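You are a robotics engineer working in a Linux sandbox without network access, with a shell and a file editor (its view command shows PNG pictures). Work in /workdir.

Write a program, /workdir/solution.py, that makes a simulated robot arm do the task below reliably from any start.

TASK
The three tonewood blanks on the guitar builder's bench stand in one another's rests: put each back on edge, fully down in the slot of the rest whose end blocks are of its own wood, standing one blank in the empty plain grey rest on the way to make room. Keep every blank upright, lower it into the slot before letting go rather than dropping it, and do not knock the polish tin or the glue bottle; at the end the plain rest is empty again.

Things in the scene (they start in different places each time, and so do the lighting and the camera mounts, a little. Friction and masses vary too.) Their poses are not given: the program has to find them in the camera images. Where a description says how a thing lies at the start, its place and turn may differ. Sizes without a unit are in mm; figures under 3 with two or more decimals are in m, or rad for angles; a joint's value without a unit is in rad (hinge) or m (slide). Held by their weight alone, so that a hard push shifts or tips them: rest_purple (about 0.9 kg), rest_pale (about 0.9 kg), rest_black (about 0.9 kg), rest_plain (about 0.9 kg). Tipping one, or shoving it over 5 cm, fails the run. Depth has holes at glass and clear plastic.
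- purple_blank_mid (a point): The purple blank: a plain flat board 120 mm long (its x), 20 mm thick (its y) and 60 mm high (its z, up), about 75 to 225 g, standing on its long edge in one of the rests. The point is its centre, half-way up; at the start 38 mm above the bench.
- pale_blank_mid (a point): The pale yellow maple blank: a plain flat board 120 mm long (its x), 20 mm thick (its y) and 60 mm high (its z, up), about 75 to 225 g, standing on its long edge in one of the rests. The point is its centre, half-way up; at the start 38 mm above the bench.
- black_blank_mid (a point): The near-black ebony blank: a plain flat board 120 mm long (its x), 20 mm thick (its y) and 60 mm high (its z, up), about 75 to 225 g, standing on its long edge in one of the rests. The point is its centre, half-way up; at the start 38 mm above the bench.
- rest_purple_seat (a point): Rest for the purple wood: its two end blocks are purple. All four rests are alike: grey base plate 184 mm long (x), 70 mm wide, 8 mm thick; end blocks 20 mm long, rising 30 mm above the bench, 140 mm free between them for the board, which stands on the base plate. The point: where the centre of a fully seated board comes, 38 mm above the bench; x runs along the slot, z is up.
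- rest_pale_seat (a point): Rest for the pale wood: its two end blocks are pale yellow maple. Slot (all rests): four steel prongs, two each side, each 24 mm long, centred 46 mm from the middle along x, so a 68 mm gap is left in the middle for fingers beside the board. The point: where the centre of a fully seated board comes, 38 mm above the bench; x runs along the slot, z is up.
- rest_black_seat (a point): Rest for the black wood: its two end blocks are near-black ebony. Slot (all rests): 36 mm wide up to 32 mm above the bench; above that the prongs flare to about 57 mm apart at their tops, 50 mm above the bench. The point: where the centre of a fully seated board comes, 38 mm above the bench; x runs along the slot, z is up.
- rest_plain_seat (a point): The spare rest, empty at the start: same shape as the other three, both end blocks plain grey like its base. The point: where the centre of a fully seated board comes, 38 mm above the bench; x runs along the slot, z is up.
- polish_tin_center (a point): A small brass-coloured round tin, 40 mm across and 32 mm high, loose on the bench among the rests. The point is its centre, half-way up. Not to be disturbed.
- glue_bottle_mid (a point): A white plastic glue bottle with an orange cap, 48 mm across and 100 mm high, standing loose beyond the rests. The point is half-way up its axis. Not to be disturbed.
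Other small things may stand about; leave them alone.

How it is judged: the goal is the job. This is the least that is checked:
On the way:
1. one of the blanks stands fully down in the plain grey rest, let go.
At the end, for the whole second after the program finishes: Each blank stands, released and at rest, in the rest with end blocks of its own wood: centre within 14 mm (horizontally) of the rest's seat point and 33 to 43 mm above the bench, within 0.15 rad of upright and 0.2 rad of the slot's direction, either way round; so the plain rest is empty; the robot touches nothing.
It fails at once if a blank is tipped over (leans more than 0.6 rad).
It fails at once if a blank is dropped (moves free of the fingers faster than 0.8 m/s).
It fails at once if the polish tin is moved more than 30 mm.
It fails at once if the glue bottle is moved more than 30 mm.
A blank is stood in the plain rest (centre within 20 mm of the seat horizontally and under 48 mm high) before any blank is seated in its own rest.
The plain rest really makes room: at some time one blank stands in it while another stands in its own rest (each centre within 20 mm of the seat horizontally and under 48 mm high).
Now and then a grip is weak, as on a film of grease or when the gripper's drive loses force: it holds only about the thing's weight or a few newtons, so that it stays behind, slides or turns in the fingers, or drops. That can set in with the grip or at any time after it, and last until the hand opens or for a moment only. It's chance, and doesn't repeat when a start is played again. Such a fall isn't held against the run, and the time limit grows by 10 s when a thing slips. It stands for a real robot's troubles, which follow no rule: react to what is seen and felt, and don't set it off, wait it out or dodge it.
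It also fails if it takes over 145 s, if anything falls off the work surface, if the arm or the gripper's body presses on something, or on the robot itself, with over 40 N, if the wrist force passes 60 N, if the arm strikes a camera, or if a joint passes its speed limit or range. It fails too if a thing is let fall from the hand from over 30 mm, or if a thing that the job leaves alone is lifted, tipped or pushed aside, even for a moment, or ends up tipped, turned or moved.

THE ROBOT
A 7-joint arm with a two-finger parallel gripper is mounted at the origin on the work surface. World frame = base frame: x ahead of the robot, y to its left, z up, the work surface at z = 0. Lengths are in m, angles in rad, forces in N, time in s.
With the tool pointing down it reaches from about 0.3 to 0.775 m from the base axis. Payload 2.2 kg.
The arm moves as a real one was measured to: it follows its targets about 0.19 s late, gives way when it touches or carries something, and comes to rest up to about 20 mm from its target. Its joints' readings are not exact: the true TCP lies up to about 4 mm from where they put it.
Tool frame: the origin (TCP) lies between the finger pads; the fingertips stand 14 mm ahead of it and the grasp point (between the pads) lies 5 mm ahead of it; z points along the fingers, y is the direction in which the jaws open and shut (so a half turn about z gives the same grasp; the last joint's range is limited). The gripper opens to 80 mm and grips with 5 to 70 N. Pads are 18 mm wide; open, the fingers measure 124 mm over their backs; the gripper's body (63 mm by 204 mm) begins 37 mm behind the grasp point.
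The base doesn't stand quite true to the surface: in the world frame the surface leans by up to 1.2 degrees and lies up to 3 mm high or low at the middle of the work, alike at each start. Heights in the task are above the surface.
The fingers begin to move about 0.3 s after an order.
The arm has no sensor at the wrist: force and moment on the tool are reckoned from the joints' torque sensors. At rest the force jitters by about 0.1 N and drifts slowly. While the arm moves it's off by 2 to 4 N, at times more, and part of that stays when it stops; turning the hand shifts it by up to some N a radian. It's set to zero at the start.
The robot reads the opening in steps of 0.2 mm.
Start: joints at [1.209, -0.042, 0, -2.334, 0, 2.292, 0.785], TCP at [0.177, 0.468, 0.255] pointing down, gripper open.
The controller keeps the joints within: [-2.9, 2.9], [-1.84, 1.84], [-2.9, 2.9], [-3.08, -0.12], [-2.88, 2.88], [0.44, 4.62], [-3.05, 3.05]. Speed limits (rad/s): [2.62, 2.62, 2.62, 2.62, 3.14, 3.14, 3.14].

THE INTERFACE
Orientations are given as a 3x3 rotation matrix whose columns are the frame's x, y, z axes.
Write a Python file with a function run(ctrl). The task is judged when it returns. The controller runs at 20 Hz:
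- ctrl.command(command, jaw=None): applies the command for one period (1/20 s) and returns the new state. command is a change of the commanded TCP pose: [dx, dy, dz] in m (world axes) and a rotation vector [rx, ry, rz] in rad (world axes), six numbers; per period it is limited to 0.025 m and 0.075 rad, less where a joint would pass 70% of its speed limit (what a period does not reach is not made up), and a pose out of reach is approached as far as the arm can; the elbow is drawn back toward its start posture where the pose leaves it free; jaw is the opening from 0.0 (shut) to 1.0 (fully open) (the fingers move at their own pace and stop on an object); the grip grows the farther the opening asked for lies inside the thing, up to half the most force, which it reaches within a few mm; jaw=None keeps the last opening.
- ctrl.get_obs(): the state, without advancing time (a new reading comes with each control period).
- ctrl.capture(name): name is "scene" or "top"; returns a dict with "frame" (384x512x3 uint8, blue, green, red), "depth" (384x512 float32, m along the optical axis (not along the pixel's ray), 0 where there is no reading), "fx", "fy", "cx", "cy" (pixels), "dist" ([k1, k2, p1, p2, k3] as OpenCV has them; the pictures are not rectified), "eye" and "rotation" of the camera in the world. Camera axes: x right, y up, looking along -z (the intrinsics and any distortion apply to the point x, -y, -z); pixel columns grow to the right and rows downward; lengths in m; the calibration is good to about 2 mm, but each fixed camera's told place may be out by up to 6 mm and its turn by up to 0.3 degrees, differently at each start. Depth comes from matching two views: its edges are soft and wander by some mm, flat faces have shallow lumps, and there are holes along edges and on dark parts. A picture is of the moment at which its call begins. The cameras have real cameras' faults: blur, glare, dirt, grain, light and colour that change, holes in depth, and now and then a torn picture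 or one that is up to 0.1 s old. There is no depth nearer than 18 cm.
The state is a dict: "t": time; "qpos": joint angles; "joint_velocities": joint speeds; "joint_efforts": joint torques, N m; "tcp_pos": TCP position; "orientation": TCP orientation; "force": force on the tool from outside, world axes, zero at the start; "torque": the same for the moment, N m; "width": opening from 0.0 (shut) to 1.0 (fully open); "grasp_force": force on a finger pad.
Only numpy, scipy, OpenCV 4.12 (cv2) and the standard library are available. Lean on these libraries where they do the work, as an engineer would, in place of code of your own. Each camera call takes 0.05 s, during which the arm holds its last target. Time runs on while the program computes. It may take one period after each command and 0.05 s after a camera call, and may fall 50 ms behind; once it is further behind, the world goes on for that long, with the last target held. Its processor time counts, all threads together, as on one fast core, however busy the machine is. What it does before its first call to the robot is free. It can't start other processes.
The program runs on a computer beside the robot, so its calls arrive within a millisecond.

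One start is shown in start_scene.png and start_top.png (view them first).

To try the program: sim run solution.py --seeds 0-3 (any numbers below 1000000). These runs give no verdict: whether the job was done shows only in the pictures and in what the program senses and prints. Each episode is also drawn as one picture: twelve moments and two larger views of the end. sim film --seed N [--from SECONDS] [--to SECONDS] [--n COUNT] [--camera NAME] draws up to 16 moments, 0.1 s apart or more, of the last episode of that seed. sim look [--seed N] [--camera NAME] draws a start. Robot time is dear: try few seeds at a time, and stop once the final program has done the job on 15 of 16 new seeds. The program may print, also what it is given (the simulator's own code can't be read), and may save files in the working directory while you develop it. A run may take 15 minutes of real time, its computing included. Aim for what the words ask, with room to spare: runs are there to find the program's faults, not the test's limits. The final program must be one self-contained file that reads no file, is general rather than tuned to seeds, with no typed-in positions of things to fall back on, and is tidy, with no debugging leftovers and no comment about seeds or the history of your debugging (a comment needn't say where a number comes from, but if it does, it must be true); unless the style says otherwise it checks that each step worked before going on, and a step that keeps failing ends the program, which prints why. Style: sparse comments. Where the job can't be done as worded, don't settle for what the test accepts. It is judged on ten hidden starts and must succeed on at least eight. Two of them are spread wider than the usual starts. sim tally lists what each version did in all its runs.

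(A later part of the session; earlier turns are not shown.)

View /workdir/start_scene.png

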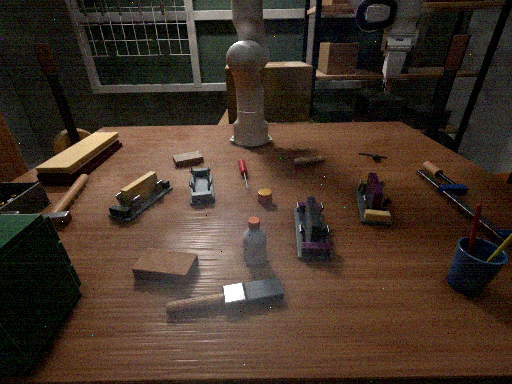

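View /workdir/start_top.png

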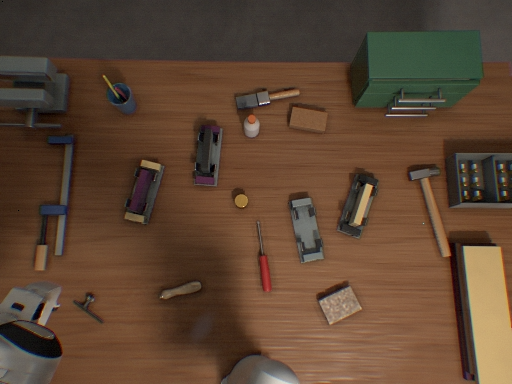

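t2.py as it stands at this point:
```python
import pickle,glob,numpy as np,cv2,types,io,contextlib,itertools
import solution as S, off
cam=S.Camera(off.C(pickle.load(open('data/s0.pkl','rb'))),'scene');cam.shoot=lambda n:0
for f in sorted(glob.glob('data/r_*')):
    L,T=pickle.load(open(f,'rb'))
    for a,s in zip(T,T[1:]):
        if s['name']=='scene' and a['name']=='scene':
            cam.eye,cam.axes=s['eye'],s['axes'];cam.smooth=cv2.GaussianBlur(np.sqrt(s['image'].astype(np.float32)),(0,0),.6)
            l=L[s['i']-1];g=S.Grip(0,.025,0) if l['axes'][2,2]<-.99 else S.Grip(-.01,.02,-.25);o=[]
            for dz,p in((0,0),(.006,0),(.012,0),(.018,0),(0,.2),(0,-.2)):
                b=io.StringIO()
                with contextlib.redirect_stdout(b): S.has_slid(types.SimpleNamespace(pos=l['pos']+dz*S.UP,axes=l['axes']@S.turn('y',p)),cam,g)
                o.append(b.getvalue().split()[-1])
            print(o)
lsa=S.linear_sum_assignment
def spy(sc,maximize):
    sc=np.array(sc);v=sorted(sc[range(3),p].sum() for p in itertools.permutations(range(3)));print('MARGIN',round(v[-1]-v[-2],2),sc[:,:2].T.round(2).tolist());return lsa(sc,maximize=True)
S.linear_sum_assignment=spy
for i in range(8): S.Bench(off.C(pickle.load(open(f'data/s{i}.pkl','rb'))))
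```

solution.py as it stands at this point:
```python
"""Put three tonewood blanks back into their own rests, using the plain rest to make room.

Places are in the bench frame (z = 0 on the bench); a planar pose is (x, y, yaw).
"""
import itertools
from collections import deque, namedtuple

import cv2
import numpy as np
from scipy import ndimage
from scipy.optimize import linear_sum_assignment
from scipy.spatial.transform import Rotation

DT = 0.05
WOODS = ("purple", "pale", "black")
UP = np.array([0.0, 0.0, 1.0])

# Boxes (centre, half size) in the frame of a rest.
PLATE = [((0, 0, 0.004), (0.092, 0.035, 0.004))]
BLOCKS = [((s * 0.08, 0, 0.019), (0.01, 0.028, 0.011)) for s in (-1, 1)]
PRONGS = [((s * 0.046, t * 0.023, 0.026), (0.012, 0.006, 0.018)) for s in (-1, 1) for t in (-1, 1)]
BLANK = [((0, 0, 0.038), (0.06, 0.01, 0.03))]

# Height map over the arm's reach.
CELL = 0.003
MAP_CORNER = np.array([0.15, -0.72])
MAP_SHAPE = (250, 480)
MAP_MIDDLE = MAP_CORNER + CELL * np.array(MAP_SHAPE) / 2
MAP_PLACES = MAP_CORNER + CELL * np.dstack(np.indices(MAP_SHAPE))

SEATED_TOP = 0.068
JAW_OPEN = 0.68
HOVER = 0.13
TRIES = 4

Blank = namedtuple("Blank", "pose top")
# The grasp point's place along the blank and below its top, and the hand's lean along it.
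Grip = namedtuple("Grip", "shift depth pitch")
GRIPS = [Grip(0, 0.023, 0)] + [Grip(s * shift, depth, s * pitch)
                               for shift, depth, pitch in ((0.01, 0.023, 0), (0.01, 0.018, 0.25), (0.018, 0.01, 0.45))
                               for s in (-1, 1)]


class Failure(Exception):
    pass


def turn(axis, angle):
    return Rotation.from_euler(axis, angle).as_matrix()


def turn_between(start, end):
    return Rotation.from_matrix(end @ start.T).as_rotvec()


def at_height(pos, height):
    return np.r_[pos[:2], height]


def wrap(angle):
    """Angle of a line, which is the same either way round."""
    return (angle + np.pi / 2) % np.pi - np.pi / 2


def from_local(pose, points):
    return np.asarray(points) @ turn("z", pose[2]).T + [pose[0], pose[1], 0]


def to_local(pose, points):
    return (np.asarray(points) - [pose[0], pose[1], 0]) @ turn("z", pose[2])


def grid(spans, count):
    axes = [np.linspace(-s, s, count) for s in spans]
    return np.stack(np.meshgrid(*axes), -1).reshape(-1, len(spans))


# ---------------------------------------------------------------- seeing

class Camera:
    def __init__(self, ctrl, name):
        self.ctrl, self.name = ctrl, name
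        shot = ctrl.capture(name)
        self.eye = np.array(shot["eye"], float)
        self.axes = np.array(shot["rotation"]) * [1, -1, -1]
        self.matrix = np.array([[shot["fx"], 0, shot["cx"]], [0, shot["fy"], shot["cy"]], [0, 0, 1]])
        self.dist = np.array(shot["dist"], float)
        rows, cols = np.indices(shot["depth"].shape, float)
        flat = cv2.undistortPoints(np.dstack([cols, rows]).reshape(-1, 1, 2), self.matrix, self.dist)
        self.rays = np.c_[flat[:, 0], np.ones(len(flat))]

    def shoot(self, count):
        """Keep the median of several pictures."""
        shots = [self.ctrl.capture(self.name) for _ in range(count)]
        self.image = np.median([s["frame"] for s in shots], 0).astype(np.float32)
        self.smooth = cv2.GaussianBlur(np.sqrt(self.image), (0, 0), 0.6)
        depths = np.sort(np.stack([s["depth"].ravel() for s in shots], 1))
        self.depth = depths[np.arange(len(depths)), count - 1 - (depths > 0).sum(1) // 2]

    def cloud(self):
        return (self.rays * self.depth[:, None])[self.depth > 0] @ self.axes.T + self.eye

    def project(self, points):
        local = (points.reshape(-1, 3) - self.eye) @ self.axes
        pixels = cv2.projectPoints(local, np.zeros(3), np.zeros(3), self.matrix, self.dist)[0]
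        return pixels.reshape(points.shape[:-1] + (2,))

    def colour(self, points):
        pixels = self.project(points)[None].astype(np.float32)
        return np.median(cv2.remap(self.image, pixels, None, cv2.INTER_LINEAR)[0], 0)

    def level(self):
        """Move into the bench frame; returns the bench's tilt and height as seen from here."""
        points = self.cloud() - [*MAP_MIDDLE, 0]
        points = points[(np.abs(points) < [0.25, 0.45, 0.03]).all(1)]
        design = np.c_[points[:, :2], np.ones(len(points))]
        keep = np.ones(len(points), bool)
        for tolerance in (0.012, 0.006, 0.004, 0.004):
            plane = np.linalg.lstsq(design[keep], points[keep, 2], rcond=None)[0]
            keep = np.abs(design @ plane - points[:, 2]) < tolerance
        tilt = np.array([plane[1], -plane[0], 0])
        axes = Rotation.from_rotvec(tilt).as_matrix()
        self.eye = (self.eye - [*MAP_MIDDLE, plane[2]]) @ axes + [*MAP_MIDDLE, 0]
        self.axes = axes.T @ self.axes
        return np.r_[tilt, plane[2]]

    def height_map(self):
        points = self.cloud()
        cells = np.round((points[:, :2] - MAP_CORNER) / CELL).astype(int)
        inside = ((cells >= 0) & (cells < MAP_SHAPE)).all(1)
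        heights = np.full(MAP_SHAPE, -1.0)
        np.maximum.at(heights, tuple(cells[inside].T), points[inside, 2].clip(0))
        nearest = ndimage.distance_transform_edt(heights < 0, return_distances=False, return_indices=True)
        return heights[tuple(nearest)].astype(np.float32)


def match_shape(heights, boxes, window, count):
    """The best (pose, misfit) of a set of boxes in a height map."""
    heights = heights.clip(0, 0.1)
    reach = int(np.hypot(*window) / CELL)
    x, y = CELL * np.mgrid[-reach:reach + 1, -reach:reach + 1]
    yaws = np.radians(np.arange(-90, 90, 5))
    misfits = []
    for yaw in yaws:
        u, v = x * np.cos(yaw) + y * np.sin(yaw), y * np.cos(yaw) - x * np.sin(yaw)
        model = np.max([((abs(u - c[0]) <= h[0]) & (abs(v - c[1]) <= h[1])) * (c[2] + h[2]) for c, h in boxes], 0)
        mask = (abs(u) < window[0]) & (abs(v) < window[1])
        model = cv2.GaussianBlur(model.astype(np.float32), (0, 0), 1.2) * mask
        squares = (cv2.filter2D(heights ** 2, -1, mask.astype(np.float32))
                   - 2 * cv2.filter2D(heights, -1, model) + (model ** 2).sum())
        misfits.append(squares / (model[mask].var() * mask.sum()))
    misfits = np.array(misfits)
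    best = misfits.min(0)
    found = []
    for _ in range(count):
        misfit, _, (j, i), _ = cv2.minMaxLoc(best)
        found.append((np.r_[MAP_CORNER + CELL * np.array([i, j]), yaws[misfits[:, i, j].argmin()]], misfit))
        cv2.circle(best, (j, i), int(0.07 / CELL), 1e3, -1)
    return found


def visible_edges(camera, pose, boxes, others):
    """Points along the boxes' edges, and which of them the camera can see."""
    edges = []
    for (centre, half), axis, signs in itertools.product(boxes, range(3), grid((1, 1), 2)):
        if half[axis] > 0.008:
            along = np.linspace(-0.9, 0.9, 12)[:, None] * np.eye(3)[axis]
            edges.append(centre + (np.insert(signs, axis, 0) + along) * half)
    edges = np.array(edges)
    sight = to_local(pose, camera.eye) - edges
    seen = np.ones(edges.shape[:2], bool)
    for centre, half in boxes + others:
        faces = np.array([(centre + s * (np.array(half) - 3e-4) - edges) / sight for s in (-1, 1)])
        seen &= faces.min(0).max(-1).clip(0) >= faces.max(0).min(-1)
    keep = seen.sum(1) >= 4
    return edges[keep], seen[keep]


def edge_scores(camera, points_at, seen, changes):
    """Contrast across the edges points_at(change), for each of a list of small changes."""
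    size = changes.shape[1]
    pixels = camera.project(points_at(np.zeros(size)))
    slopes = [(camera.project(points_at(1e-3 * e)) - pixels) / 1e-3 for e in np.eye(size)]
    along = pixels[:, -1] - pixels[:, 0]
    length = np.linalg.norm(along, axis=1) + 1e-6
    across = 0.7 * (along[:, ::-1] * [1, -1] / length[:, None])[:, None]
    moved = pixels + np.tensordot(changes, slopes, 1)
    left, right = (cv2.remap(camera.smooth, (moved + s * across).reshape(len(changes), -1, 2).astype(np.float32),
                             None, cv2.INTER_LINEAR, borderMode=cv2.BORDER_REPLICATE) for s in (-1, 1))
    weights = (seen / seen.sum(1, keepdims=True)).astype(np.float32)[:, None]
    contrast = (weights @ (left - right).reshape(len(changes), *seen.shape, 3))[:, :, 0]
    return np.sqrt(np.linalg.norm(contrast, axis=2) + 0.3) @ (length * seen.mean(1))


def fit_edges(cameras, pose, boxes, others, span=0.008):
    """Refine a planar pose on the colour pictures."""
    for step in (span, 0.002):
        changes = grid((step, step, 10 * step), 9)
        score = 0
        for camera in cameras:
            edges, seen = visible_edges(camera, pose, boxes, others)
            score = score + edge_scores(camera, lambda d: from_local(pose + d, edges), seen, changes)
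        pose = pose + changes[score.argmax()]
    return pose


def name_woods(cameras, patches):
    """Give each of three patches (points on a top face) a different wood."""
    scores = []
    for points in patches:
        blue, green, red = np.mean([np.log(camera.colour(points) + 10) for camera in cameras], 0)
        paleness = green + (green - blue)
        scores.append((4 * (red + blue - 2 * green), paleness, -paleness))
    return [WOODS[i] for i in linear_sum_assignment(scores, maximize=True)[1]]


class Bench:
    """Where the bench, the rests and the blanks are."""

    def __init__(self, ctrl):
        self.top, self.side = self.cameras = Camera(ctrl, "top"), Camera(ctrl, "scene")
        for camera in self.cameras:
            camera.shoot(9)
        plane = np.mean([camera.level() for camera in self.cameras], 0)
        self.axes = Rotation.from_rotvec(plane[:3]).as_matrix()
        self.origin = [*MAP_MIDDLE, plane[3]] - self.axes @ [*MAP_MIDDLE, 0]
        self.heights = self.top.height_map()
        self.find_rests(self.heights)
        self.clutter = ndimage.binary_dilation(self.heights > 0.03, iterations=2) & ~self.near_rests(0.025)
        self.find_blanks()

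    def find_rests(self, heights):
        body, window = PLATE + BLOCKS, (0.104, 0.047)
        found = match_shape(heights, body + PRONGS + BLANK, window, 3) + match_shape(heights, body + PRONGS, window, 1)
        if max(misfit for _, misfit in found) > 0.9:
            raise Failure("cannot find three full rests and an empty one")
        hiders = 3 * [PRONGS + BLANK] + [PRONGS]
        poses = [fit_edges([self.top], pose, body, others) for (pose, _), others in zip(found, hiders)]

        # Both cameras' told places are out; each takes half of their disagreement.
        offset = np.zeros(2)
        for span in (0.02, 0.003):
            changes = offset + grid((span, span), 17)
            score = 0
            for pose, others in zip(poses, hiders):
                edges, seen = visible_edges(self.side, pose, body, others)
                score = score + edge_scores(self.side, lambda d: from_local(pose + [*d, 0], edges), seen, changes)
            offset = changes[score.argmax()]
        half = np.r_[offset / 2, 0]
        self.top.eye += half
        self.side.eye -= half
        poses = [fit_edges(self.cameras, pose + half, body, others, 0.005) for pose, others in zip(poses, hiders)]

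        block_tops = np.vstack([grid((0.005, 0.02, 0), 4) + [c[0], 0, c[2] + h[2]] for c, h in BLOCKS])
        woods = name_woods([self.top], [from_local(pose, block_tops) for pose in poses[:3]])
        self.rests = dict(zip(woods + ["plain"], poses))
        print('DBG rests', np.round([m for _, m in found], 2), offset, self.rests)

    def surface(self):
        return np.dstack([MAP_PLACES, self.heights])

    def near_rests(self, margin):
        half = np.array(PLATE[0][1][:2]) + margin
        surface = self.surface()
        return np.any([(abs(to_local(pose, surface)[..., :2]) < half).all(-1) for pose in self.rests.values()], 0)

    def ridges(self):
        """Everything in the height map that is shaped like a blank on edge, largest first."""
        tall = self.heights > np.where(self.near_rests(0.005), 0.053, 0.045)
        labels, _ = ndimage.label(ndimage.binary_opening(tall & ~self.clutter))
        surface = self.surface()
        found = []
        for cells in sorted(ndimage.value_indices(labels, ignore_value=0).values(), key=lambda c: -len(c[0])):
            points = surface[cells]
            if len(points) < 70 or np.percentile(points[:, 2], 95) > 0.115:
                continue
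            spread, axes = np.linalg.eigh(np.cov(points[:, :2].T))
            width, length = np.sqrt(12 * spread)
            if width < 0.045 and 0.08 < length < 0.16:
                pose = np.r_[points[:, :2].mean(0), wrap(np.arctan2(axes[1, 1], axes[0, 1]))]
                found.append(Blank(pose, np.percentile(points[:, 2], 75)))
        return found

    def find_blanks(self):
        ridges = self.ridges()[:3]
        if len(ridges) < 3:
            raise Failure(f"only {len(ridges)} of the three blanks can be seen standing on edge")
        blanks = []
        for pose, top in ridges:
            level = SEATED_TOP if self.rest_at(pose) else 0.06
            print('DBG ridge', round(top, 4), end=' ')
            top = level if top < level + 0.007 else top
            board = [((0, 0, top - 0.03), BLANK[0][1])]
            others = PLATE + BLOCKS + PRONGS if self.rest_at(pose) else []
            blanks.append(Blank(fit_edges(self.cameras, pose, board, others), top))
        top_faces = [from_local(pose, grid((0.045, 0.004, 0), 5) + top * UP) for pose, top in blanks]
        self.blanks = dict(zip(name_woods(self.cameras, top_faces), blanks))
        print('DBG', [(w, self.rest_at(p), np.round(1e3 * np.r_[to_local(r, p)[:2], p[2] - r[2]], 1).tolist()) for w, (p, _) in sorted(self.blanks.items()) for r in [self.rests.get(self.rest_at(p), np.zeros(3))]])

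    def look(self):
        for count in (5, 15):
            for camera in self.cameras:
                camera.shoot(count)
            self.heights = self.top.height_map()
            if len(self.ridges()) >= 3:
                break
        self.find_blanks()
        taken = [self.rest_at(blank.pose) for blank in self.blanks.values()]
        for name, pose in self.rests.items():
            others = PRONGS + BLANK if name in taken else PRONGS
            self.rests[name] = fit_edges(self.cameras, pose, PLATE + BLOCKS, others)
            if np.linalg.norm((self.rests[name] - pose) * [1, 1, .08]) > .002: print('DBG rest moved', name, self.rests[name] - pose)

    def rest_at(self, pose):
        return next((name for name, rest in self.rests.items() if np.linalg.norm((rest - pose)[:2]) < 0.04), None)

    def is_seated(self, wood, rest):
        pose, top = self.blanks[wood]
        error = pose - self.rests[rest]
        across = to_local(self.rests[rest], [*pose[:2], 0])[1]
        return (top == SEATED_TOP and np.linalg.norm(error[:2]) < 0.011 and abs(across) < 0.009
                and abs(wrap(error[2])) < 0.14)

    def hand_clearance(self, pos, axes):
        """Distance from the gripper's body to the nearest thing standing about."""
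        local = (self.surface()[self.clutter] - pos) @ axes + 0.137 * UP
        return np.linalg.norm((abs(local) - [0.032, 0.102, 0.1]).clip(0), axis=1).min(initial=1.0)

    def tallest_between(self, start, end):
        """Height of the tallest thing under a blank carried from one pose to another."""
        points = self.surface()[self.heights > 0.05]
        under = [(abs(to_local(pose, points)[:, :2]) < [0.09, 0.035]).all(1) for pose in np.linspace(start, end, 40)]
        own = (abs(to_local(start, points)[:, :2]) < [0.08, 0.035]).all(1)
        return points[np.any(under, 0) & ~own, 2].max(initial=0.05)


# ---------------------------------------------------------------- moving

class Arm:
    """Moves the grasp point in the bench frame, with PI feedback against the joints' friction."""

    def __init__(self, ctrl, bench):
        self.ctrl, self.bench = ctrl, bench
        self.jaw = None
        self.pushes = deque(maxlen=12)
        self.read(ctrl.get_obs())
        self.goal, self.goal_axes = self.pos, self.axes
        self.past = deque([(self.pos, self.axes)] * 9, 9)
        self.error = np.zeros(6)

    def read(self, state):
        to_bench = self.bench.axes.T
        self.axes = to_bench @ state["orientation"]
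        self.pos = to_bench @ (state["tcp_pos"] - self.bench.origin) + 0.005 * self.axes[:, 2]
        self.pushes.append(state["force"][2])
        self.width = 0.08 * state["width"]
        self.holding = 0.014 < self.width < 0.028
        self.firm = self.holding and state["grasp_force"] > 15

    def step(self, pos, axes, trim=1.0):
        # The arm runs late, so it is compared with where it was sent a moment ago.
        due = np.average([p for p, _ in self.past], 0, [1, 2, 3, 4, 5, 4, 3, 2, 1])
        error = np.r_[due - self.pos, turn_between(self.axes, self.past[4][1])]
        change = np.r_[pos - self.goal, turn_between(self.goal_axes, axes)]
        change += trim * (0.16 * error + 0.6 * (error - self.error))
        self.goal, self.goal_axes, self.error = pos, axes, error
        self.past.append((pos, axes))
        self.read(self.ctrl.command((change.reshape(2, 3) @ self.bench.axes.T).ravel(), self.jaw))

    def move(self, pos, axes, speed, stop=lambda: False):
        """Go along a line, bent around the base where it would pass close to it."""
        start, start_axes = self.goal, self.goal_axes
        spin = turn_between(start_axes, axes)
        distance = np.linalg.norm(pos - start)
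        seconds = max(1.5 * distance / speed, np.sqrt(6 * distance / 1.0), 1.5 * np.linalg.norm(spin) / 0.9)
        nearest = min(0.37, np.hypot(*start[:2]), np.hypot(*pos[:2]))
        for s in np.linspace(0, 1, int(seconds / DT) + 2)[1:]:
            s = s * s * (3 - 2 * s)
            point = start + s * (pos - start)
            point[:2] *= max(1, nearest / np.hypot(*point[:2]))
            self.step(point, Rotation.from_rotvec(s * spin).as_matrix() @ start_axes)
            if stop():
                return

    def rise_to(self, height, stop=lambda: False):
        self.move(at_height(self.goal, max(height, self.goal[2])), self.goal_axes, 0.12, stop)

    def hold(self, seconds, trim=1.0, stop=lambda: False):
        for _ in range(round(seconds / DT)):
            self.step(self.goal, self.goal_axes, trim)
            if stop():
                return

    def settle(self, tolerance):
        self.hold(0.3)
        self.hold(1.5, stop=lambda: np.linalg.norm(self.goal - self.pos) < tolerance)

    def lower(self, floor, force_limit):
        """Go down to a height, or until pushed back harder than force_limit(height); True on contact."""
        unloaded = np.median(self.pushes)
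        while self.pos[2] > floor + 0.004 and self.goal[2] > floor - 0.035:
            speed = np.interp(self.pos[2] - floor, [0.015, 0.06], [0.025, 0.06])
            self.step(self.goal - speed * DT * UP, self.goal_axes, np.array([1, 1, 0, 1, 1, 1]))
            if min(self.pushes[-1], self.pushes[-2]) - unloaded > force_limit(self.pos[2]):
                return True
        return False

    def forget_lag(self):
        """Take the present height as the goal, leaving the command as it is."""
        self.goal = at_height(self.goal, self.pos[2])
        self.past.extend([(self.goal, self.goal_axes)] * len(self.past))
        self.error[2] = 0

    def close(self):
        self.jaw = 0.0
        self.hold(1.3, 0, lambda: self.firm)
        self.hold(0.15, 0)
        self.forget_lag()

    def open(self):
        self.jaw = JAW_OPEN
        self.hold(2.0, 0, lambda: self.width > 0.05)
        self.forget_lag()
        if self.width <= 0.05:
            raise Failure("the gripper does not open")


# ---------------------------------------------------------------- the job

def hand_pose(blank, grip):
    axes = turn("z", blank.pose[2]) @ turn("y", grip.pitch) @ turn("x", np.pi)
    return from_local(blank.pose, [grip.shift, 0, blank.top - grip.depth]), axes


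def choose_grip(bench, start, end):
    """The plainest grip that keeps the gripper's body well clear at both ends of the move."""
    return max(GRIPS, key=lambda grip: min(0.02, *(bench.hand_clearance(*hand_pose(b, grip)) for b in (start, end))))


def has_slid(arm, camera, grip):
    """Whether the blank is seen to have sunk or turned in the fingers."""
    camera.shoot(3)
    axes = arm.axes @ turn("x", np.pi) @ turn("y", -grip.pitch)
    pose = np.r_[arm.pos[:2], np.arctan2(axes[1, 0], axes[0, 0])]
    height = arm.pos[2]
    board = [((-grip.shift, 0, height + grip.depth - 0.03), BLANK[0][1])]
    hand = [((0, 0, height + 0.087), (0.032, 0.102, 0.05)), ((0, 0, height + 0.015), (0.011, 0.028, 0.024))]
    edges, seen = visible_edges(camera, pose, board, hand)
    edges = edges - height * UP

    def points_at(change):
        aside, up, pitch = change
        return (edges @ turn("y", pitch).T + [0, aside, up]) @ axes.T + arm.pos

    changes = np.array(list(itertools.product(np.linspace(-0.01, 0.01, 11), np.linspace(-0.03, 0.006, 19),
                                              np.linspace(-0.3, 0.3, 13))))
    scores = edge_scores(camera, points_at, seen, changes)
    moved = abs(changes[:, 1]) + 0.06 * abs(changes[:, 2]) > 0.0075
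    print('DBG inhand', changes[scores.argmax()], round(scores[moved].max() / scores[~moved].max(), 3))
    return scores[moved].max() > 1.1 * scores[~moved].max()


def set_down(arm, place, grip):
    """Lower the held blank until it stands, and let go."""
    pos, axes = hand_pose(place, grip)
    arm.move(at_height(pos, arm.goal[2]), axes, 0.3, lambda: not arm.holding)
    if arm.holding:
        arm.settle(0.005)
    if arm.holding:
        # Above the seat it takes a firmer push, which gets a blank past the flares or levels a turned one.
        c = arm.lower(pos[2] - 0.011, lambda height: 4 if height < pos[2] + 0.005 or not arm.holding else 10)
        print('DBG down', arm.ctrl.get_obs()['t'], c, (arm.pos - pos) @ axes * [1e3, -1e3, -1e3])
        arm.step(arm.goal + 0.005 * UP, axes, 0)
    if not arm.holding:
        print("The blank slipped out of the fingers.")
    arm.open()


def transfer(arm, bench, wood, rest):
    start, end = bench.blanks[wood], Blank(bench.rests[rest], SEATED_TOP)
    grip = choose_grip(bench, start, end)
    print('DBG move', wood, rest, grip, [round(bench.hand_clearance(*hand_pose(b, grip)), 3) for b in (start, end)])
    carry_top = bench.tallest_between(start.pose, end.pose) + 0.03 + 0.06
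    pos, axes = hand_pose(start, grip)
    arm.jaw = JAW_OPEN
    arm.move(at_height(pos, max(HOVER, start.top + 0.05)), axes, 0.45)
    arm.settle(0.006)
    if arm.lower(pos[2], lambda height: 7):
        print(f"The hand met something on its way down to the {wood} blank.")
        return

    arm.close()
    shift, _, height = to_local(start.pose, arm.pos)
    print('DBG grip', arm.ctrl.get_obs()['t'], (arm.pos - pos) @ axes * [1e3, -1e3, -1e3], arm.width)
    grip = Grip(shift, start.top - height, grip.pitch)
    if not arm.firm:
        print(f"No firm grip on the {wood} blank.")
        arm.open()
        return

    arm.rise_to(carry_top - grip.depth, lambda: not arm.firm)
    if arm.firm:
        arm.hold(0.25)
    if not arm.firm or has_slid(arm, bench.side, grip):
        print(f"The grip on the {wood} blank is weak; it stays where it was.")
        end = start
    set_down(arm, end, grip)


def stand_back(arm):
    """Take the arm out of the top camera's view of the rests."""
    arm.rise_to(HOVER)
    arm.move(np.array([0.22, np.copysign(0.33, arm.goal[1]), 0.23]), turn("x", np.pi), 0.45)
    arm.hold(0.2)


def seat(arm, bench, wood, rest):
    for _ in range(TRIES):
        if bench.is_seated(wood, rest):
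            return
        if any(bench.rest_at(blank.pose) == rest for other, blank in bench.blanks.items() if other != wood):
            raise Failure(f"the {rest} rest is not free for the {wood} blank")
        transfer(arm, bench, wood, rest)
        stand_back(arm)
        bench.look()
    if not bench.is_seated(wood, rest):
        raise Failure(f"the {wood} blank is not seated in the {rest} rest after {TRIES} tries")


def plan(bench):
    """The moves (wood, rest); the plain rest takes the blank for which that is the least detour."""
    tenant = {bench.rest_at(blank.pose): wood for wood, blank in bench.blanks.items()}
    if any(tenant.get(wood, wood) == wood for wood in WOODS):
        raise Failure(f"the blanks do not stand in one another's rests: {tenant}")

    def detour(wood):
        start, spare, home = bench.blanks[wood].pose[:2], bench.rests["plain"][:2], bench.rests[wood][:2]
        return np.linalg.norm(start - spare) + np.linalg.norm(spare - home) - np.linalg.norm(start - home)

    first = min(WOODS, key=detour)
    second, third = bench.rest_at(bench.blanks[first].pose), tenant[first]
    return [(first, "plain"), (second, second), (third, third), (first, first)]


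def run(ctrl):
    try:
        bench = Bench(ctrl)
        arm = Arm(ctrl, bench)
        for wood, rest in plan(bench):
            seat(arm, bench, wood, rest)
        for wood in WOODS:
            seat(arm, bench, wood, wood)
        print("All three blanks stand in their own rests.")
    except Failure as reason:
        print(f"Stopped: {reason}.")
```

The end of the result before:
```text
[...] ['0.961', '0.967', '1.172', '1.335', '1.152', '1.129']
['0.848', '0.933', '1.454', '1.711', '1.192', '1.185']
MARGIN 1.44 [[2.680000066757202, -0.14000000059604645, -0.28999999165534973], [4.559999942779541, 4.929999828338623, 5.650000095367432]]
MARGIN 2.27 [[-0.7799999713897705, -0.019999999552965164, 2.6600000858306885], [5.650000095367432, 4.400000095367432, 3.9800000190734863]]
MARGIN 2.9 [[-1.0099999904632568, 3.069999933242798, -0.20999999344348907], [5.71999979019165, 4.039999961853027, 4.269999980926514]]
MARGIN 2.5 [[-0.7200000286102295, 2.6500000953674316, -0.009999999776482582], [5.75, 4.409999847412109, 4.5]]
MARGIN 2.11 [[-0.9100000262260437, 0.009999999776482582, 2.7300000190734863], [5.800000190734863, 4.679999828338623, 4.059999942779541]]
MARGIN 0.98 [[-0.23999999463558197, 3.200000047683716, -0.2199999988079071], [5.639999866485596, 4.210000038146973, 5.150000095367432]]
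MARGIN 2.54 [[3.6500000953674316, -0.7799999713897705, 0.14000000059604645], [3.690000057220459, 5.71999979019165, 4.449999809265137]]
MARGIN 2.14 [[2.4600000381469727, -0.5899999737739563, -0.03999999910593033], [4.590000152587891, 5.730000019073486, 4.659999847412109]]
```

```bash
cd /workdir; python3 - <<'E'
s=open('solution.py').read()
def rep(a,b):
    global s
    assert s.count(a)==1,a
    s=s.replace(a,b)
rep('''        return np.median(cv2.remap(self.image, pixels, None, cv2.INTER_LINEAR)[0], 0)''','''        return np.log(np.median(cv2.remap(self.image, pixels, None, cv2.INTER_LINEAR)[0], 0) + 10)''')
rep("def colour(self","def log_colour(self")
rep('''def name_woods(cameras, patches):
    """Give each of three patches (points on a top face) a different wood."""''','''def name_woods(colours):
    """Give each of three things a different wood, from a few readings of its log colour."""''')
rep('''    for points in patches:
        blue, green, red = np.mean([np.log(camera.colour(points) + 10) for camera in cameras], 0)''','''    for blue, green, red in np.mean(colours, 1):''')
rep('''        block_tops = np.vstack([grid((0.005, 0.02, 0), 4) + [c[0], 0, c[2] + h[2]] for c, h in BLOCKS])
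        woods = name_woods([self.top], [from_local(pose, block_tops) for pose in poses[:3]])
        self.rests = dict(zip(woods + ["plain"], poses))
''','''        block_tops = [grid((0.005, 0.02, 0), 4) + [c[0], 0, c[2] + h[2]] for c, h in BLOCKS]
        colours = []
        for pose in poses[:3]:
            inner, outer = from_local(pose, block_tops)
            colours.append([self.top.log_colour(inner), self.top.log_colour(outer), self.side.log_colour(outer)])
        self.rests = dict(zip(name_woods(colours) + ["plain"], poses))
''')
rep('''        self.blanks = dict(zip(name_woods(self.cameras, top_faces), blanks))''','''        colours = [[camera.log_colour(face) for camera in self.cameras] for face in top_faces]
        self.blanks = dict(zip(name_woods(colours), blanks))''')
rep("def has_slid(arm, camera, grip):","def has_slid(arm, camera, grip, margin):")
rep("> 1.1 * scores","> (1 + margin) * scores")
rep("def transfer(arm, bench, wood, rest):","def transfer(arm, bench, wood, rest, attempt):")
rep("    if not arm.firm or has_slid(arm, bench.side, grip):","    # Each retry asks more of the picture, so that a poor view cannot hold the job up for good.\n    if not arm.firm or has_slid(arm, bench.side, grip, 0.06 * attempt):")
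rep("    for _ in range(TRIES):","    for attempt in range(1, TRIES + 1):")
rep("        transfer(arm, bench, wood, rest)\n","        transfer(arm, bench, wood, rest, attempt)\n")
rep("def rise_to(self, height, stop","def rise_to(self, height, speed, stop")
rep("self.goal_axes, 0.12, stop","self.goal_axes, speed, stop")
rep("carry_top - grip.depth, lambda","carry_top - grip.depth, 0.07, lambda")
rep("arm.rise_to(HOVER)","arm.rise_to(HOVER, 0.1)")
rep("floor + 0.004","floor + 0.005")
open('solution.py','w').write(s)
E
sed -i 's/,cam,g)/,cam,g,.06)/' t2.py; python3 t2.py | grep -o 'MARGIN [0-9.]*' | xargs; cat solution.py wrap.txt > dev.py; sim run dev.py --seeds 10-17 > o1.txt; sed 's/DBG ridge//g; s/np.float64//g' o1.txt | grep -v 'DBG grip' | cut -c1-200
```

```text
MARGIN 1.85 MARGIN 1.9 MARGIN 2.04 MARGIN 2.06 MARGIN 3.04 MARGIN 2.85 MARGIN 2.72 MARGIN 2.69 MARGIN 2.49 MARGIN 3.67 MARGIN 1.73 MARGIN 2.64 MARGIN 2.41 MARGIN 2.37 MARGIN 2.7 MARGIN 3.14
seed 10: ran (82.45 s, 2.5 s of it while the program computed)
  peaks (forces smoothed over 0.04 s; joint_speed as a share of its limit): {'wrist_N': 7.18, 'joint_speed': 0.47}
  printed:
    DBG rests [0.16 0.26 0.38 0.36] [-0.0004  0.005 ] {'pale': array([ 0.4643, -0.0305,  0.2718]), 'purple': array([ 0.4333,  0.1793, -0.2868]), 'black': array([ 0.5471,  0.3622, -0.1345]), 'plain': a
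     0.0663  0.0662  0.0656 DBG [('black', 'purple', [-2.8, 0.3, 5.5]), ('pale', 'black', [-2.2, 2.2, -10.0]), ('purple', 'pale', [-4.7, 0.4, 1.7])]
    DBG move pale plain Grip(shift=0, depth=0.023, pitch=0) [(0.174), (0.073)]
    DBG inhand [0. 0. 0.] 0.918
    DBG down 16.7833 True [ 0.9454 -0.8059  1.2768]
     0.067  0.0665  0.0652 DBG [('black', 'purple', [-2.3, -5.1, 82.3]), ('pale', 'plain', [0.4, 2.1, 12.5]), ('purple', 'pale', [-5.1, 0.6, 2.7])]
    DBG move black black Grip(shift=0, depth=0.023, pitch=0) [(0.183), (0.173)]
    DBG inhand [-0.002  0.002 -0.2  ] 1.026
    DBG down 32.225 True [0.7697 1.1787 0.292 ]
     0.0671  0.0667  0.0658 DBG [('black', 'black', [2.3, 1.6, -53.7]), ('pale', 'plain', [-0.5, 2.2, 13.7]), ('purple', 'pale', [-4.9, 1.5, -1.3])]
    DBG move purple purple Grip(shift=0, depth=0.023, pitch=0) [(0.046), (0.187)]
    DBG inhand [0.002 0.002 0.05 ] 0.989
    DBG down 47.0 True [ 0.7941  0.8056 -0.4475]
     0.0661  0.0669  0.067 DBG [('black', 'black', [2.1, 1.8, -48.7]), ('pale', 'plain', [0.1, 2.2, 14.4]), ('purple', 'purple', [0.4, 2.5, -1.3])]
    DBG move pale pale Grip(shift=0, depth=0.023, pitch=0) [(0.07), (0.044)]
    DBG inhand [ 0.004 -0.014 -0.3  ] 1.09
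    The grip on the pale blank is weak; it stays where it was.
    DBG down 61.6417 False [ 0.4371 -0.5738 -7.1505]
     0.0672  0.0667  0.0662 DBG [('black', 'black', [2.4, 1.9, -47.5]), ('pale', 'plain', [-0.1, 4.3, 21.8]), ('purple', 'purple', [0.6, 1.3, 16.2])]
    DBG move pale pale Grip(shift=0, depth=0.023, pitch=0) [(0.068), (0.046)]
    DBG inhand [ 0.004 -0.014 -0.3  ] 1.073
    DBG down 76.5667 True [ 1.0661 -0.44   -1.1808]
     0.0669  0.0665  0.0648 DBG [('black', 'black', [2.3, 1.9, -47.8]), ('pale', 'pale', [1.4, 2.3, -11.7]), ('purple', 'purple', [0.3, 1.3, 9.8])]
    All three blanks stand in their own rests.
    data/r_30649_88853.pkl
    weak [(56.9917, 24.1, 19.8), (57.0417, 21.7, 19.8), (57.0917, 21.5, 19.8), (57.1417, 21.4, 19.8), (57.1917, 21.4, 19.8), (57.2417, 21.4, 19.8), (57.2917, 21.4, 19.8), (57.3417, 21.4, 19.8), (57.39
seed 11: ran (88.3 s, 2.75 s of it while the program computed)
  peaks (forces smoothed over 0.04 s; joint_speed as a share of its limit): {'wrist_N': 9.55, 'joint_speed': 0.72}
  printed:
    DBG rests [0.11 0.17 0.3  0.25] [ 0.0054 -0.0032] {'black': array([0.4249, 0.0859, 0.01  ]), 'purple': array([ 0.6562, -0.0899, -0.3791]), 'pale': array([ 0.5127,  0.2051, -0.2891]), 'plain': arra
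     0.0642  0.0645  0.0644 DBG [('black', 'purple', [-3.5, -1.0, -0.3]), ('pale', 'black', [1.1, -0.4, 1.7]), ('purple', 'pale', [1.4, 0.8, -10.0])]
    DBG move black plain Grip(shift=-0.01, depth=0.018, pitch=-0.25) [(0.034), (0.158)]
    DBG inhand [-0.004  0.002  0.05 ] 0.937
    DBG down 14.0083 True [ 1.438  -0.5259 -2.0778]
     0.0636  0.0665  0.065 DBG [('black', 'plain', [4.4, -1.2, 52.7]), ('pale', 'black', [1.2, -0.8, -0.7]), ('purple', 'pale', [1.8, 1.0, -12.9])]
    DBG move purple purple Grip(shift=-0.01, depth=0.018, pitch=-0.25) [(0.144), (0.035)]
    The grip on the purple blank is weak; it stays where it was.
    DBG down 24.8167 False [-2.4674  0.3511 -5.9103]
     0.0653  0.0668  0.0641 DBG [('black', 'plain', [4.1, -1.8, 80.8]), ('pale', 'black', [0.4, -0.3, 5.4]), ('purple', 'pale', [4.1, -6.9, 25.5])]
    DBG move purple purple Grip(shift=-0.01, depth=0.018, pitch=-0.25) [(0.135), (0.031)]
    The grip on the purple blank is weak; it stays where it was.
    DBG down 36.2167 True [1.9078 0.4105 4.4159]
     0.0654  0.066  0.0651 DBG [('black', 'plain', [4.0, -2.4, 83.2]), ('pale', 'black', [1.4, -0.3, 3.1]), ('purple', 'pale', [3.8, -11.4, 37.9])]
    DBG rest moved pale [-0.002  -0.0085  0.04  ]
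    DBG move purple purple Grip(shift=-0.01, depth=0.018, pitch=-0.25) [(0.132), (0.031)]
    DBG inhand [-0.004 -0.004 -0.05 ] 0.998
    DBG down 51.7 True [1.7904 0.3244 0.357 ]
     0.0662  0.0633  0.0642 DBG [('black', 'plain', [5.1, -1.4, 54.2]), ('pale', 'black', [1.8, -0.8, -1.1]), ('purple', 'purple', [2.2, -4.2, 38.0])]
    DBG move pale pale Grip(shift=0, depth=0.023, pitch=0) [(0.066), (0.123)]
    DBG inhand [ 0.    -0.014 -0.2  ] 1.016
    DBG down 66.8 True [0.6765 0.5002 0.7218]
     0.0663  0.0658  0.0634 DBG [('black', 'plain', [4.2, -1.8, 82.3]), ('pale', 'pale', [-0.5, -4.2, 22.1]), ('purple', 'purple', [1.9, -4.6, 35.8])]
    DBG move black black Grip(shift=0, depth=0.023, pitch=0) [(0.138), (0.067)]
    DBG inhand [ 0.   -0.01 -0.15] 1.004
    DBG down 82.5 True [1.5904 0.1784 0.1092]
     0.0652  0.0639  0.0653 DBG [('black', 'black', [-1.6, -2.7, -29.3]), ('pale', 'pale', [1.3, -3.7, 12.2]), ('purple', 'purple', [1.7, -4.1, 35.9])]
    All three blanks stand in their own rests.
    data/r_27664_88865.pkl
    weak [(23.8167, 26.2, 19.8), (23.8667, 6.0, 19.8), (23.9167, 4.6, 19.8), (23.9667, 4.4, 19.9), (24.0167, 4.4, 19.9), (24.0667, 4.4, 19.9), (24.1167, 4.4, 19.9), (24.1667, 4.4, 19.9), (24.2167, 4.4
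seed 12: ran (79.37 s, 2.47 s of it while the program computed)
  peaks (forces smoothed over 0.04 s; joint_speed as a share of its limit): {'wrist_N': 8.89, 'joint_speed': 0.49}
  printed:
    DBG rests [0.14 0.35 0.39 0.32] [-0.0007 -0.0011] {'purple': array([ 0.5579, -0.1486, -0.2643]), 'black': array([ 0.4554, -0.2776,  0.035 ]), 'pale': array([ 0.5841,  0.2819, -0.3091]), 'plain': a
     0.0656  0.0663  0.0653 DBG [('black', 'purple', [5.8, 1.7, 13.1]), ('pale', 'black', [8.1, 0.7, 19.7]), ('purple', 'pale', [-5.6, -0.6, 15.1])]
    DBG move pale plain Grip(shift=0, depth=0.023, pitch=0) [(0.169), (0.176)]
    DBG inhand [0.004 0.002 0.05 ] 0.97
    DBG down 15.525 True [ 1.3792  0.3494 -0.2007]
     0.0663  0.0647  0.0654 DBG [('black', 'purple', [5.7, 1.6, 13.0]), ('pale', 'plain', [2.3, 1.1, 3.8]), ('purple', 'pale', [-2.7, -0.2, 12.2])]
    DBG move black black Grip(shift=0, depth=0.023, pitch=0) [(0.051), (0.174)]
    The grip on the black blank is weak; it stays where it was.
    DBG down 26.1917 False [-0.3425 -0.1993 -6.3196]
     0.0663  0.0651  0.0646 DBG [('black', 'purple', [5.0, 4.4, 38.7]), ('pale', 'plain', [1.5, 1.5, 1.5]), ('purple', 'pale', [-5.6, -0.2, 11.1])]
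    DBG move black black Grip(shift=0, depth=0.023, pitch=0) [(0.052), (0.174)]
    DBG inhand [0.004 0.004 0.05 ] 0.958
    DBG down 41.2167 True [ 0.9599 -0.7053  0.1006]
     0.0655  0.0668  0.0648 DBG [('black', 'black', [-0.7, 2.5, 1.6]), ('pale', 'plain', [1.5, 1.4, 7.6]), ('purple', 'pale', [-5.8, -0.4, 15.6])]
    DBG move purple purple Grip(shift=0, depth=0.023, pitch=0) [(0.129), (0.054)]
    DBG inhand [0.    0.002 0.05 ] 0.983
    DBG down 58.2833 True [ 1.1185  0.2285 -0.2661]
     0.0674  0.0644  0.065 DBG [('black', 'black', [-0.8, 1.9, 7.1]), ('pale', 'plain', [1.8, 1.5, 4.9]), ('purple', 'purple', [1.8, 1.7, 12.6])]
    DBG move pale pale Grip(shift=0, depth=0.023, pitch=0) [(0.178), (0.122)]
    DBG inhand [ 0.002 -0.002 -0.05 ] 0.994
    DBG down 73.4667 True [0.5123 0.8225 0.258 ]
     0.0656  0.0676  0.0645 DBG [('black', 'black', [-0.7, 2.2, 2.6]), ('pale', 'pale', [0.7, 1.4, 16.0]), ('purple', 'purple', [1.5, 1.5, 13.2])]
    All three blanks stand in their own rests.
    data/r_28952_88850.pkl
    weak [(25.0417, 26.2, 19.8), (25.0917, 14.4, 19.8), (25.1417, 13.4, 19.8), (25.1917, 13.3, 19.8), (25.2417, 13.3, 19.8), (25.2917, 13.3, 19.8), (25.3417, 13.3, 19.8), (25.3917, 13.3, 19.8), (25.44
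seed 13: ran (69.63 s, 2.42 s of it while the program computed)
  peaks (forces smoothed over 0.04 s; joint_speed as a share of its limit): {'wrist_N': 7.05, 'joint_speed': 0.5}
  printed:
    DBG rests [0.17 0.21 0.32 0.44] [-0.0079 -0.0021] {'pale': array([ 0.5366, -0.0991, -0.1845]), 'black': array([0.5503, 0.1929, 0.0425]), 'purple': array([ 0.4288, -0.2636,  0.3391]), 'plain': arra
     0.0664  0.0638  0.0669 DBG [('black', 'purple', [-1.7, -0.1, -6.3]), ('pale', 'black', [4.3, -0.8, 1.9]), ('purple', 'pale', [3.1, 0.6, -11.0])]
    DBG move black plain Grip(shift=0, depth=0.023, pitch=0) [(0.168), (0.13)]
    DBG inhand [0.004 0.002 0.05 ] 0.997
    DBG down 16.8333 True [1.0357 0.7535 0.9116]
     0.0659  0.0638  0.066 DBG [('black', 'plain', [0.8, 0.8, -20.9]), ('pale', 'black', [4.5, -0.9, 2.9]), ('purple', 'pale', [3.2, 1.0, -10.8])]
    DBG move purple purple Grip(shift=0, depth=0.023, pitch=0) [(0.047), (0.169)]
    DBG inhand [0.004 0.002 0.05 ] 0.979
    DBG down 31.925 True [ 0.9069 -0.7283  0.119 ]
     0.066  0.0658  0.0634 DBG [('black', 'plain', [1.2, 1.4, -22.1]), ('pale', 'black', [4.2, -0.7, 4.8]), ('purple', 'purple', [2.0, 2.8, 15.5])]
    DBG move pale pale Grip(shift=0, depth=0.023, pitch=0) [(0.099), (0.048)]
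    DBG inhand [ 0.002 -0.004 -0.05 ] 0.964
    DBG down 47.2833 True [ 1.0956  0.4537 -0.2306]
     0.0669  0.066  0.0661 DBG [('black', 'plain', [0.9, 1.2, -17.6]), ('pale', 'pale', [-0.1, 2.7, 8.9]), ('purple', 'purple', [1.9, 3.2, 7.5])]
    DBG move black black Grip(shift=0, depth=0.023, pitch=0) [(0.125), (0.102)]
    DBG inhand [0. 0. 0.] 0.901
    DBG down 63.75 True [ 1.0606 -0.0834 -0.8799]
     0.0661  0.0636  0.066 DBG [('black', 'black', [0.4, 0.4, 21.1]), ('pale', 'pale', [-0.3, 2.9, 9.4]), ('purple', 'purple', [2.6, 3.0, 11.8])]
    All three blanks stand in their own rests.
    data/r_30402_88831.pkl
    weak []
seed 14: ran (92.87 s, 2.92 s of it while the program computed)
  peaks (forces smoothed over 0.04 s; joint_speed as a share of its limit): {'wrist_N': 6.73, 'joint_speed': 0.42}
  printed:
    DBG rests [0.19 0.19 0.28 0.33] [-0.0007 -0.0043] {'purple': array([0.6161, 0.0514, 0.2893]), 'black': array([ 0.4711,  0.2126, -0.3441]), 'pale': array([ 0.6136, -0.1244,  0.1695]), 'plain': arra
     0.0649  0.0636  0.0632 DBG [('black', 'purple', [-4.0, 2.1, -10.2]), ('pale', 'black', [4.6, -0.3, -8.9]), ('purple', 'pale', [3.9, -1.1, 24.7])]
    DBG move pale plain Grip(shift=0, depth=0.023, pitch=0) [(0.13), (0.154)]
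    DBG inhand [ 0.002 -0.012 -0.3  ] 1.018
    DBG down 15.6833 True [ 0.8526 -0.9563  1.2   ]
     0.0657  0.0653  0.0633 DBG [('black', 'purple', [-3.9, 2.4, -8.0]), ('pale', 'plain', [2.4, 3.5, 9.6]), ('purple', 'pale', [3.6, -1.1, 25.3])]
    DBG move black black Grip(shift=0, depth=0.023, pitch=0) [(0.029), (0.136)]
    The grip on the black blank is weak; it stays where it was.
    DBG down 28.6833 True [ 1.6517 -0.0927  3.9337]
     0.0656  0.0654  0.0635 DBG [('black', 'purple', [-0.2, 7.8, 6.7]), ('pale', 'plain', [3.8, 3.4, 5.1]), ('purple', 'pale', [3.8, -1.4, 24.3])]
    DBG move black black Grip(shift=0, depth=0.023, pitch=0) [(0.026), (0.132)]
    DBG inhand [0.004 0.004 0.05 ] 0.959
    DBG down 43.6667 True [ 0.6729  0.6283 -0.7508]
     0.0654  0.0651  0.0638 DBG [('black', 'black', [-1.4, 1.1, -10.5]), ('pale', 'plain', [3.4, 2.9, 5.3]), ('purple', 'pale', [3.7, -1.3, 30.7])]
    DBG rest moved purple [-0.001  0.002  0.005]
    DBG move purple purple Grip(shift=0, depth=0.023, pitch=0) [(0.067), (0.026)]
    DBG inhand [ 0.006 -0.006 -0.05 ] 1.017
    DBG down 60.85 True [ 1.2017 -0.5653 -0.5076]
     0.0649  0.063  0.0638 DBG [('black', 'black', [0.4, 0.3, -7.5]), ('pale', 'plain', [3.3, 3.4, 3.3]), ('purple', 'purple', [3.4, 4.2, -6.0])]
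    DBG move pale pale Grip(shift=0, depth=0.023, pitch=0) [(0.158), (0.068)]
    The grip on the pale blank is weak; it stays where it was.
    DBG down 72.3917 False [-0.2896 -0.409  -6.9721]
     0.0653  0.0641  0.0635 DBG [('black', 'black', [-0.0, 0.7, -6.6]), ('pale', 'plain', [3.8, 7.9, 7.4]), ('purple', 'purple', [3.0, 4.3, -4.7])]
    DBG move pale pale Grip(shift=0, depth=0.023, pitch=0) [(0.162), (0.068)]
    DBG inhand [ 0.006 -0.004 -0.1  ] 1.01
    DBG down 86.9 True [ 1.0693 -0.8581 -0.2352]
     0.0648  0.0643  0.0634 DBG [('black', 'black', [-0.4, 0.4, 4.8]), ('pale', 'pale', [0.9, 3.8, 15.6]), ('purple', 'purple', [1.7, 4.6, -0.5])]
    DBG rest moved plain [0.    0.002 0.005]
    All three blanks stand in their own rests.
    data/r_30102_88947.pkl
    weak [(26.4833, 13.4, 19.8), (71.2417, 26.2, 19.8), (71.2917, 6.7, 19.8), (71.3417, 5.3, 19.8), (71.3917, 5.1, 19.8), (71.4417, 5.1, 19.8), (71.4917, 5.1, 19.8), (71.5417, 5.1, 19.9), (71.5917, 5.
seed 15: ran (67.72 s, 2.32 s of it while the program computed)
  peaks (forces smoothed over 0.04 s; joint_speed as a share of its limit): {'wrist_N': 7.78, 'joint_speed': 0.5}
  printed:
    DBG rests [0.18 0.22 0.32 0.27] [-0.0054 -0.0025] {'black': array([ 0.4731, -0.0622,  0.2793]), 'purple': array([ 0.5063,  0.1568, -0.3741]), 'pale': array([ 0.5428,  0.2908, -0.1195]), 'plain': a
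     0.0641  0.065  0.0643 DBG [('black', 'purple', [-4.1, 0.2, 13.7]), ('pale', 'black', [2.3, 1.3, 5.6]), ('purple', 'pale', [0.0, 1.5, 5.0])]
    DBG move black plain Grip(shift=0, depth=0.023, pitch=0) [(0.163), (0.155)]
    DBG inhand [0.    0.004 0.05 ] 0.999
    DBG down 14.8167 True [ 1.3146 -0.4608  1.3299]
     0.0643  0.0653  0.0652 DBG [('black', 'plain', [3.4, 4.1, -4.4]), ('pale', 'black', [2.5, 1.4, 0.4]), ('purple', 'pale', [0.4, 1.3, 11.2])]
    DBG move purple purple Grip(shift=0, depth=0.023, pitch=0) [(0.18), (0.158)]
    DBG inhand [0.002 0.    0.   ] 0.914
    DBG down 30.2 True [ 0.4617  0.7622 -0.0192]
     0.0656  0.0649  0.0651 DBG [('black', 'plain', [3.4, 3.3, -4.6]), ('pale', 'black', [2.1, 1.1, 2.0]), ('purple', 'purple', [0.9, 0.5, 2.8])]
    DBG move pale pale Grip(shift=0, depth=0.023, pitch=0) [(0.127), (0.178)]
    DBG inhand [ 0.004 -0.002 -0.05 ] 0.974
    DBG down 46.6917 True [ 1.2317  0.7892 -0.5298]
     0.0643  0.0641  0.0659 DBG [('black', 'plain', [3.1, 3.6, -5.1]), ('pale', 'pale', [1.1, 1.2, 7.9]), ('purple', 'purple', [1.1, 0.0, 6.0])]
    DBG move black black Grip(shift=0, depth=0.023, pitch=0) [(0.15), (0.129)]
    DBG inhand [0.004 0.004 0.05 ] 0.98
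    DBG down 61.8083 True [ 1.179  -0.8316 -0.7787]
     0.0649  0.0639  0.0647 DBG [('black', 'black', [1.0, 1.7, 6.1]), ('pale', 'pale', [0.9, 1.3, 5.3]), ('purple', 'purple', [1.6, -0.2, 8.5])]
    All three blanks stand in their own rests.
    data/r_27717_88931.pkl
    weak []
seed 16: ran (68.72 s, 2.57 s of it while the program computed)
  peaks (forces smoothed over 0.04 s; joint_speed as a share of its limit): {'wrist_N': 8.38, 'joint_speed': 0.48}
  printed:
    DBG rests [0.18 0.27 0.35 0.28] [0.005  0.0096] {'purple': array([ 0.5595, -0.0637, -0.1245]), 'pale': array([ 0.5295, -0.3004,  0.2818]), 'black': array([0.471 , 0.3508, 0.1595]), 'plain': array(
     0.0662  0.0659  0.0638 DBG [('black', 'purple', [3.8, 0.6, -2.1]), ('pale', 'black', [3.0, -0.0, -11.3]), ('purple', 'pale', [-9.3, -2.4, -12.3])]
    DBG move black plain Grip(shift=0, depth=0.023, pitch=0) [(0.104), (0.066)]
    DBG inhand [0.    0.004 0.05 ] 0.992
    DBG down 13.5667 True [ 1.3346 -0.2513 -0.0874]
     0.067  0.0654  0.0657 DBG [('black', 'plain', [2.3, -1.1, 12.6]), ('pale', 'black', [2.7, 0.2, -9.0]), ('purple', 'pale', [0.1, -2.1, -1.2])]
    DBG move purple purple Grip(shift=0, depth=0.023, pitch=0) [(0.157), (0.112)]
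    DBG inhand [0.002 0.004 0.05 ] 0.989
    DBG down 29.2667 True [ 1.625   0.0248 -0.3457]
     0.0656  0.0654  0.0631 DBG [('black', 'plain', [2.0, -1.0, 21.5]), ('pale', 'black', [2.6, 0.1, -6.0]), ('purple', 'purple', [-0.1, -1.0, 5.3])]
    DBG move pale pale Grip(shift=0, depth=0.023, pitch=0) [(0.13), (0.159)]
    DBG inhand [0. 0. 0.] 0.871
    DBG down 47.9083 True [ 0.8636 -0.9286  0.0506]
     0.0647  0.0657  0.0631 DBG [('black', 'plain', [2.4, -1.0, 15.3]), ('pale', 'pale', [-0.3, 1.9, 7.6]), ('purple', 'purple', [0.0, -1.7, 6.5])]
    DBG move black black Grip(shift=0, depth=0.023, pitch=0) [(0.067), (0.13)]
    DBG inhand [0.    0.002 0.   ] 0.917
    DBG down 63.075 True [0.9802 0.2784 0.2249]
     0.0668  0.0651  0.0632 DBG [('black', 'black', [2.2, -2.5, 10.4]), ('pale', 'pale', [2.5, 1.7, 4.5]), ('purple', 'purple', [-0.1, -1.7, 8.2])]
    All three blanks stand in their own rests.
    data/r_28071_88934.pkl
    weak []
seed 17: ran (66.88 s, 2.13 s of it while the program computed)
  peaks (forces smoothed over 0.04 s; joint_speed as a share of its limit): {'wrist_N': 7.0, 'joint_speed': 0.42}
  printed:
    DBG rests [0.24 0.25 0.39 0.3 ] [ 0.0083 -0.0058] {'pale': array([ 0.6096, -0.1334,  0.0895]), 'black': array([0.4274, 0.2396, 0.0775]), 'purple': array([ 0.4306, -0.2809, -0.0995]), 'plain': arra
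     0.068  0.0663  0.0643 DBG [('black', 'purple', [-1.6, -0.9, 12.0]), ('pale', 'black', [1.8, 0.7, 12.1]), ('purple', 'pale', [-7.8, -1.6, 3.5])]
    DBG move black plain Grip(shift=0, depth=0.023, pitch=0) [(0.187), (0.048)]
    DBG inhand [0.004 0.    0.   ] 0.92
    DBG down 14.1 False [ 1.1134  0.153  -6.2356]
     0.0661  0.0642  0.0641 DBG [('black', 'plain', [0.0, 1.5, 22.9]), ('pale', 'black', [1.6, 0.6, 15.7]), ('purple', 'pale', [-7.6, -1.3, -0.6])]
    DBG move purple purple Grip(shift=0, depth=0.023, pitch=0) [(0.094), (0.188)]
    DBG inhand [0.004 0.002 0.05 ] 0.967
    DBG down 29.2 True [ 1.0706 -0.7036 -0.5058]
     0.0677  0.0662  0.0645 DBG [('black', 'plain', [-0.1, 1.1, 31.0]), ('pale', 'black', [1.6, 0.2, 19.2]), ('purple', 'purple', [2.1, 2.6, 16.9])]
    DBG move pale pale Grip(shift=0, depth=0.023, pitch=0) [(0.102), (0.088)]
    DBG inhand [0.002 0.    0.   ] 0.945
    DBG down 46.0333 True [ 0.8716 -0.4461  1.2019]
     0.0678  0.0641  0.0644 DBG [('black', 'plain', [0.2, 1.2, 35.3]), ('pale', 'pale', [0.8, 3.8, 18.2]), ('purple', 'purple', [1.9, 2.9, 13.6])]
    DBG move black black Grip(shift=0, depth=0.023, pitch=0) [(0.05), (0.103)]
    DBG inhand [0.002 0.002 0.   ] 0.969
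    DBG down 61.3333 True [ 1.0322  0.1761 -0.1476]
     0.0671  0.0667  0.0642 DBG [('black', 'black', [0.6, 4.1, -11.3]), ('pale', 'pale', [0.4, 3.6, 22.2]), ('purple', 'purple', [2.0, 2.7, 12.2])]
    All three blanks stand in their own rests.
    data/r_30799_88947.pkl
    weak [(8.15, 23.3, 19.8), (8.2, 16.5, 19.8), (8.25, 15.9, 19.8), (8.3, 15.8, 19.8), (8.35, 15.8, 19.8), (8.4, 15.8, 19.8), (8.45, 15.8, 19.8), (8.5, 15.8, 19.8), (8.55, 15.8, 19.8), (8.6, 15.8, 19
seed 10 drawn, picture: /workdir/pics/film_20_10.png
seed 11 drawn, picture: /workdir/pics/film_20_11.png
seed 12 drawn, picture: /workdir/pics/film_20_12.png
seed 13 drawn, picture: /workdir/pics/film_20_13.png
seed 14 drawn, picture: /workdir/pics/film_20_14.png
seed 15 drawn, picture: /workdir/pics/film_20_15.png
seed 16 drawn, picture: /workdir/pics/film_20_16.png
seed 17 drawn, picture: /workdir/pics/film_20_17.png
8 run
```

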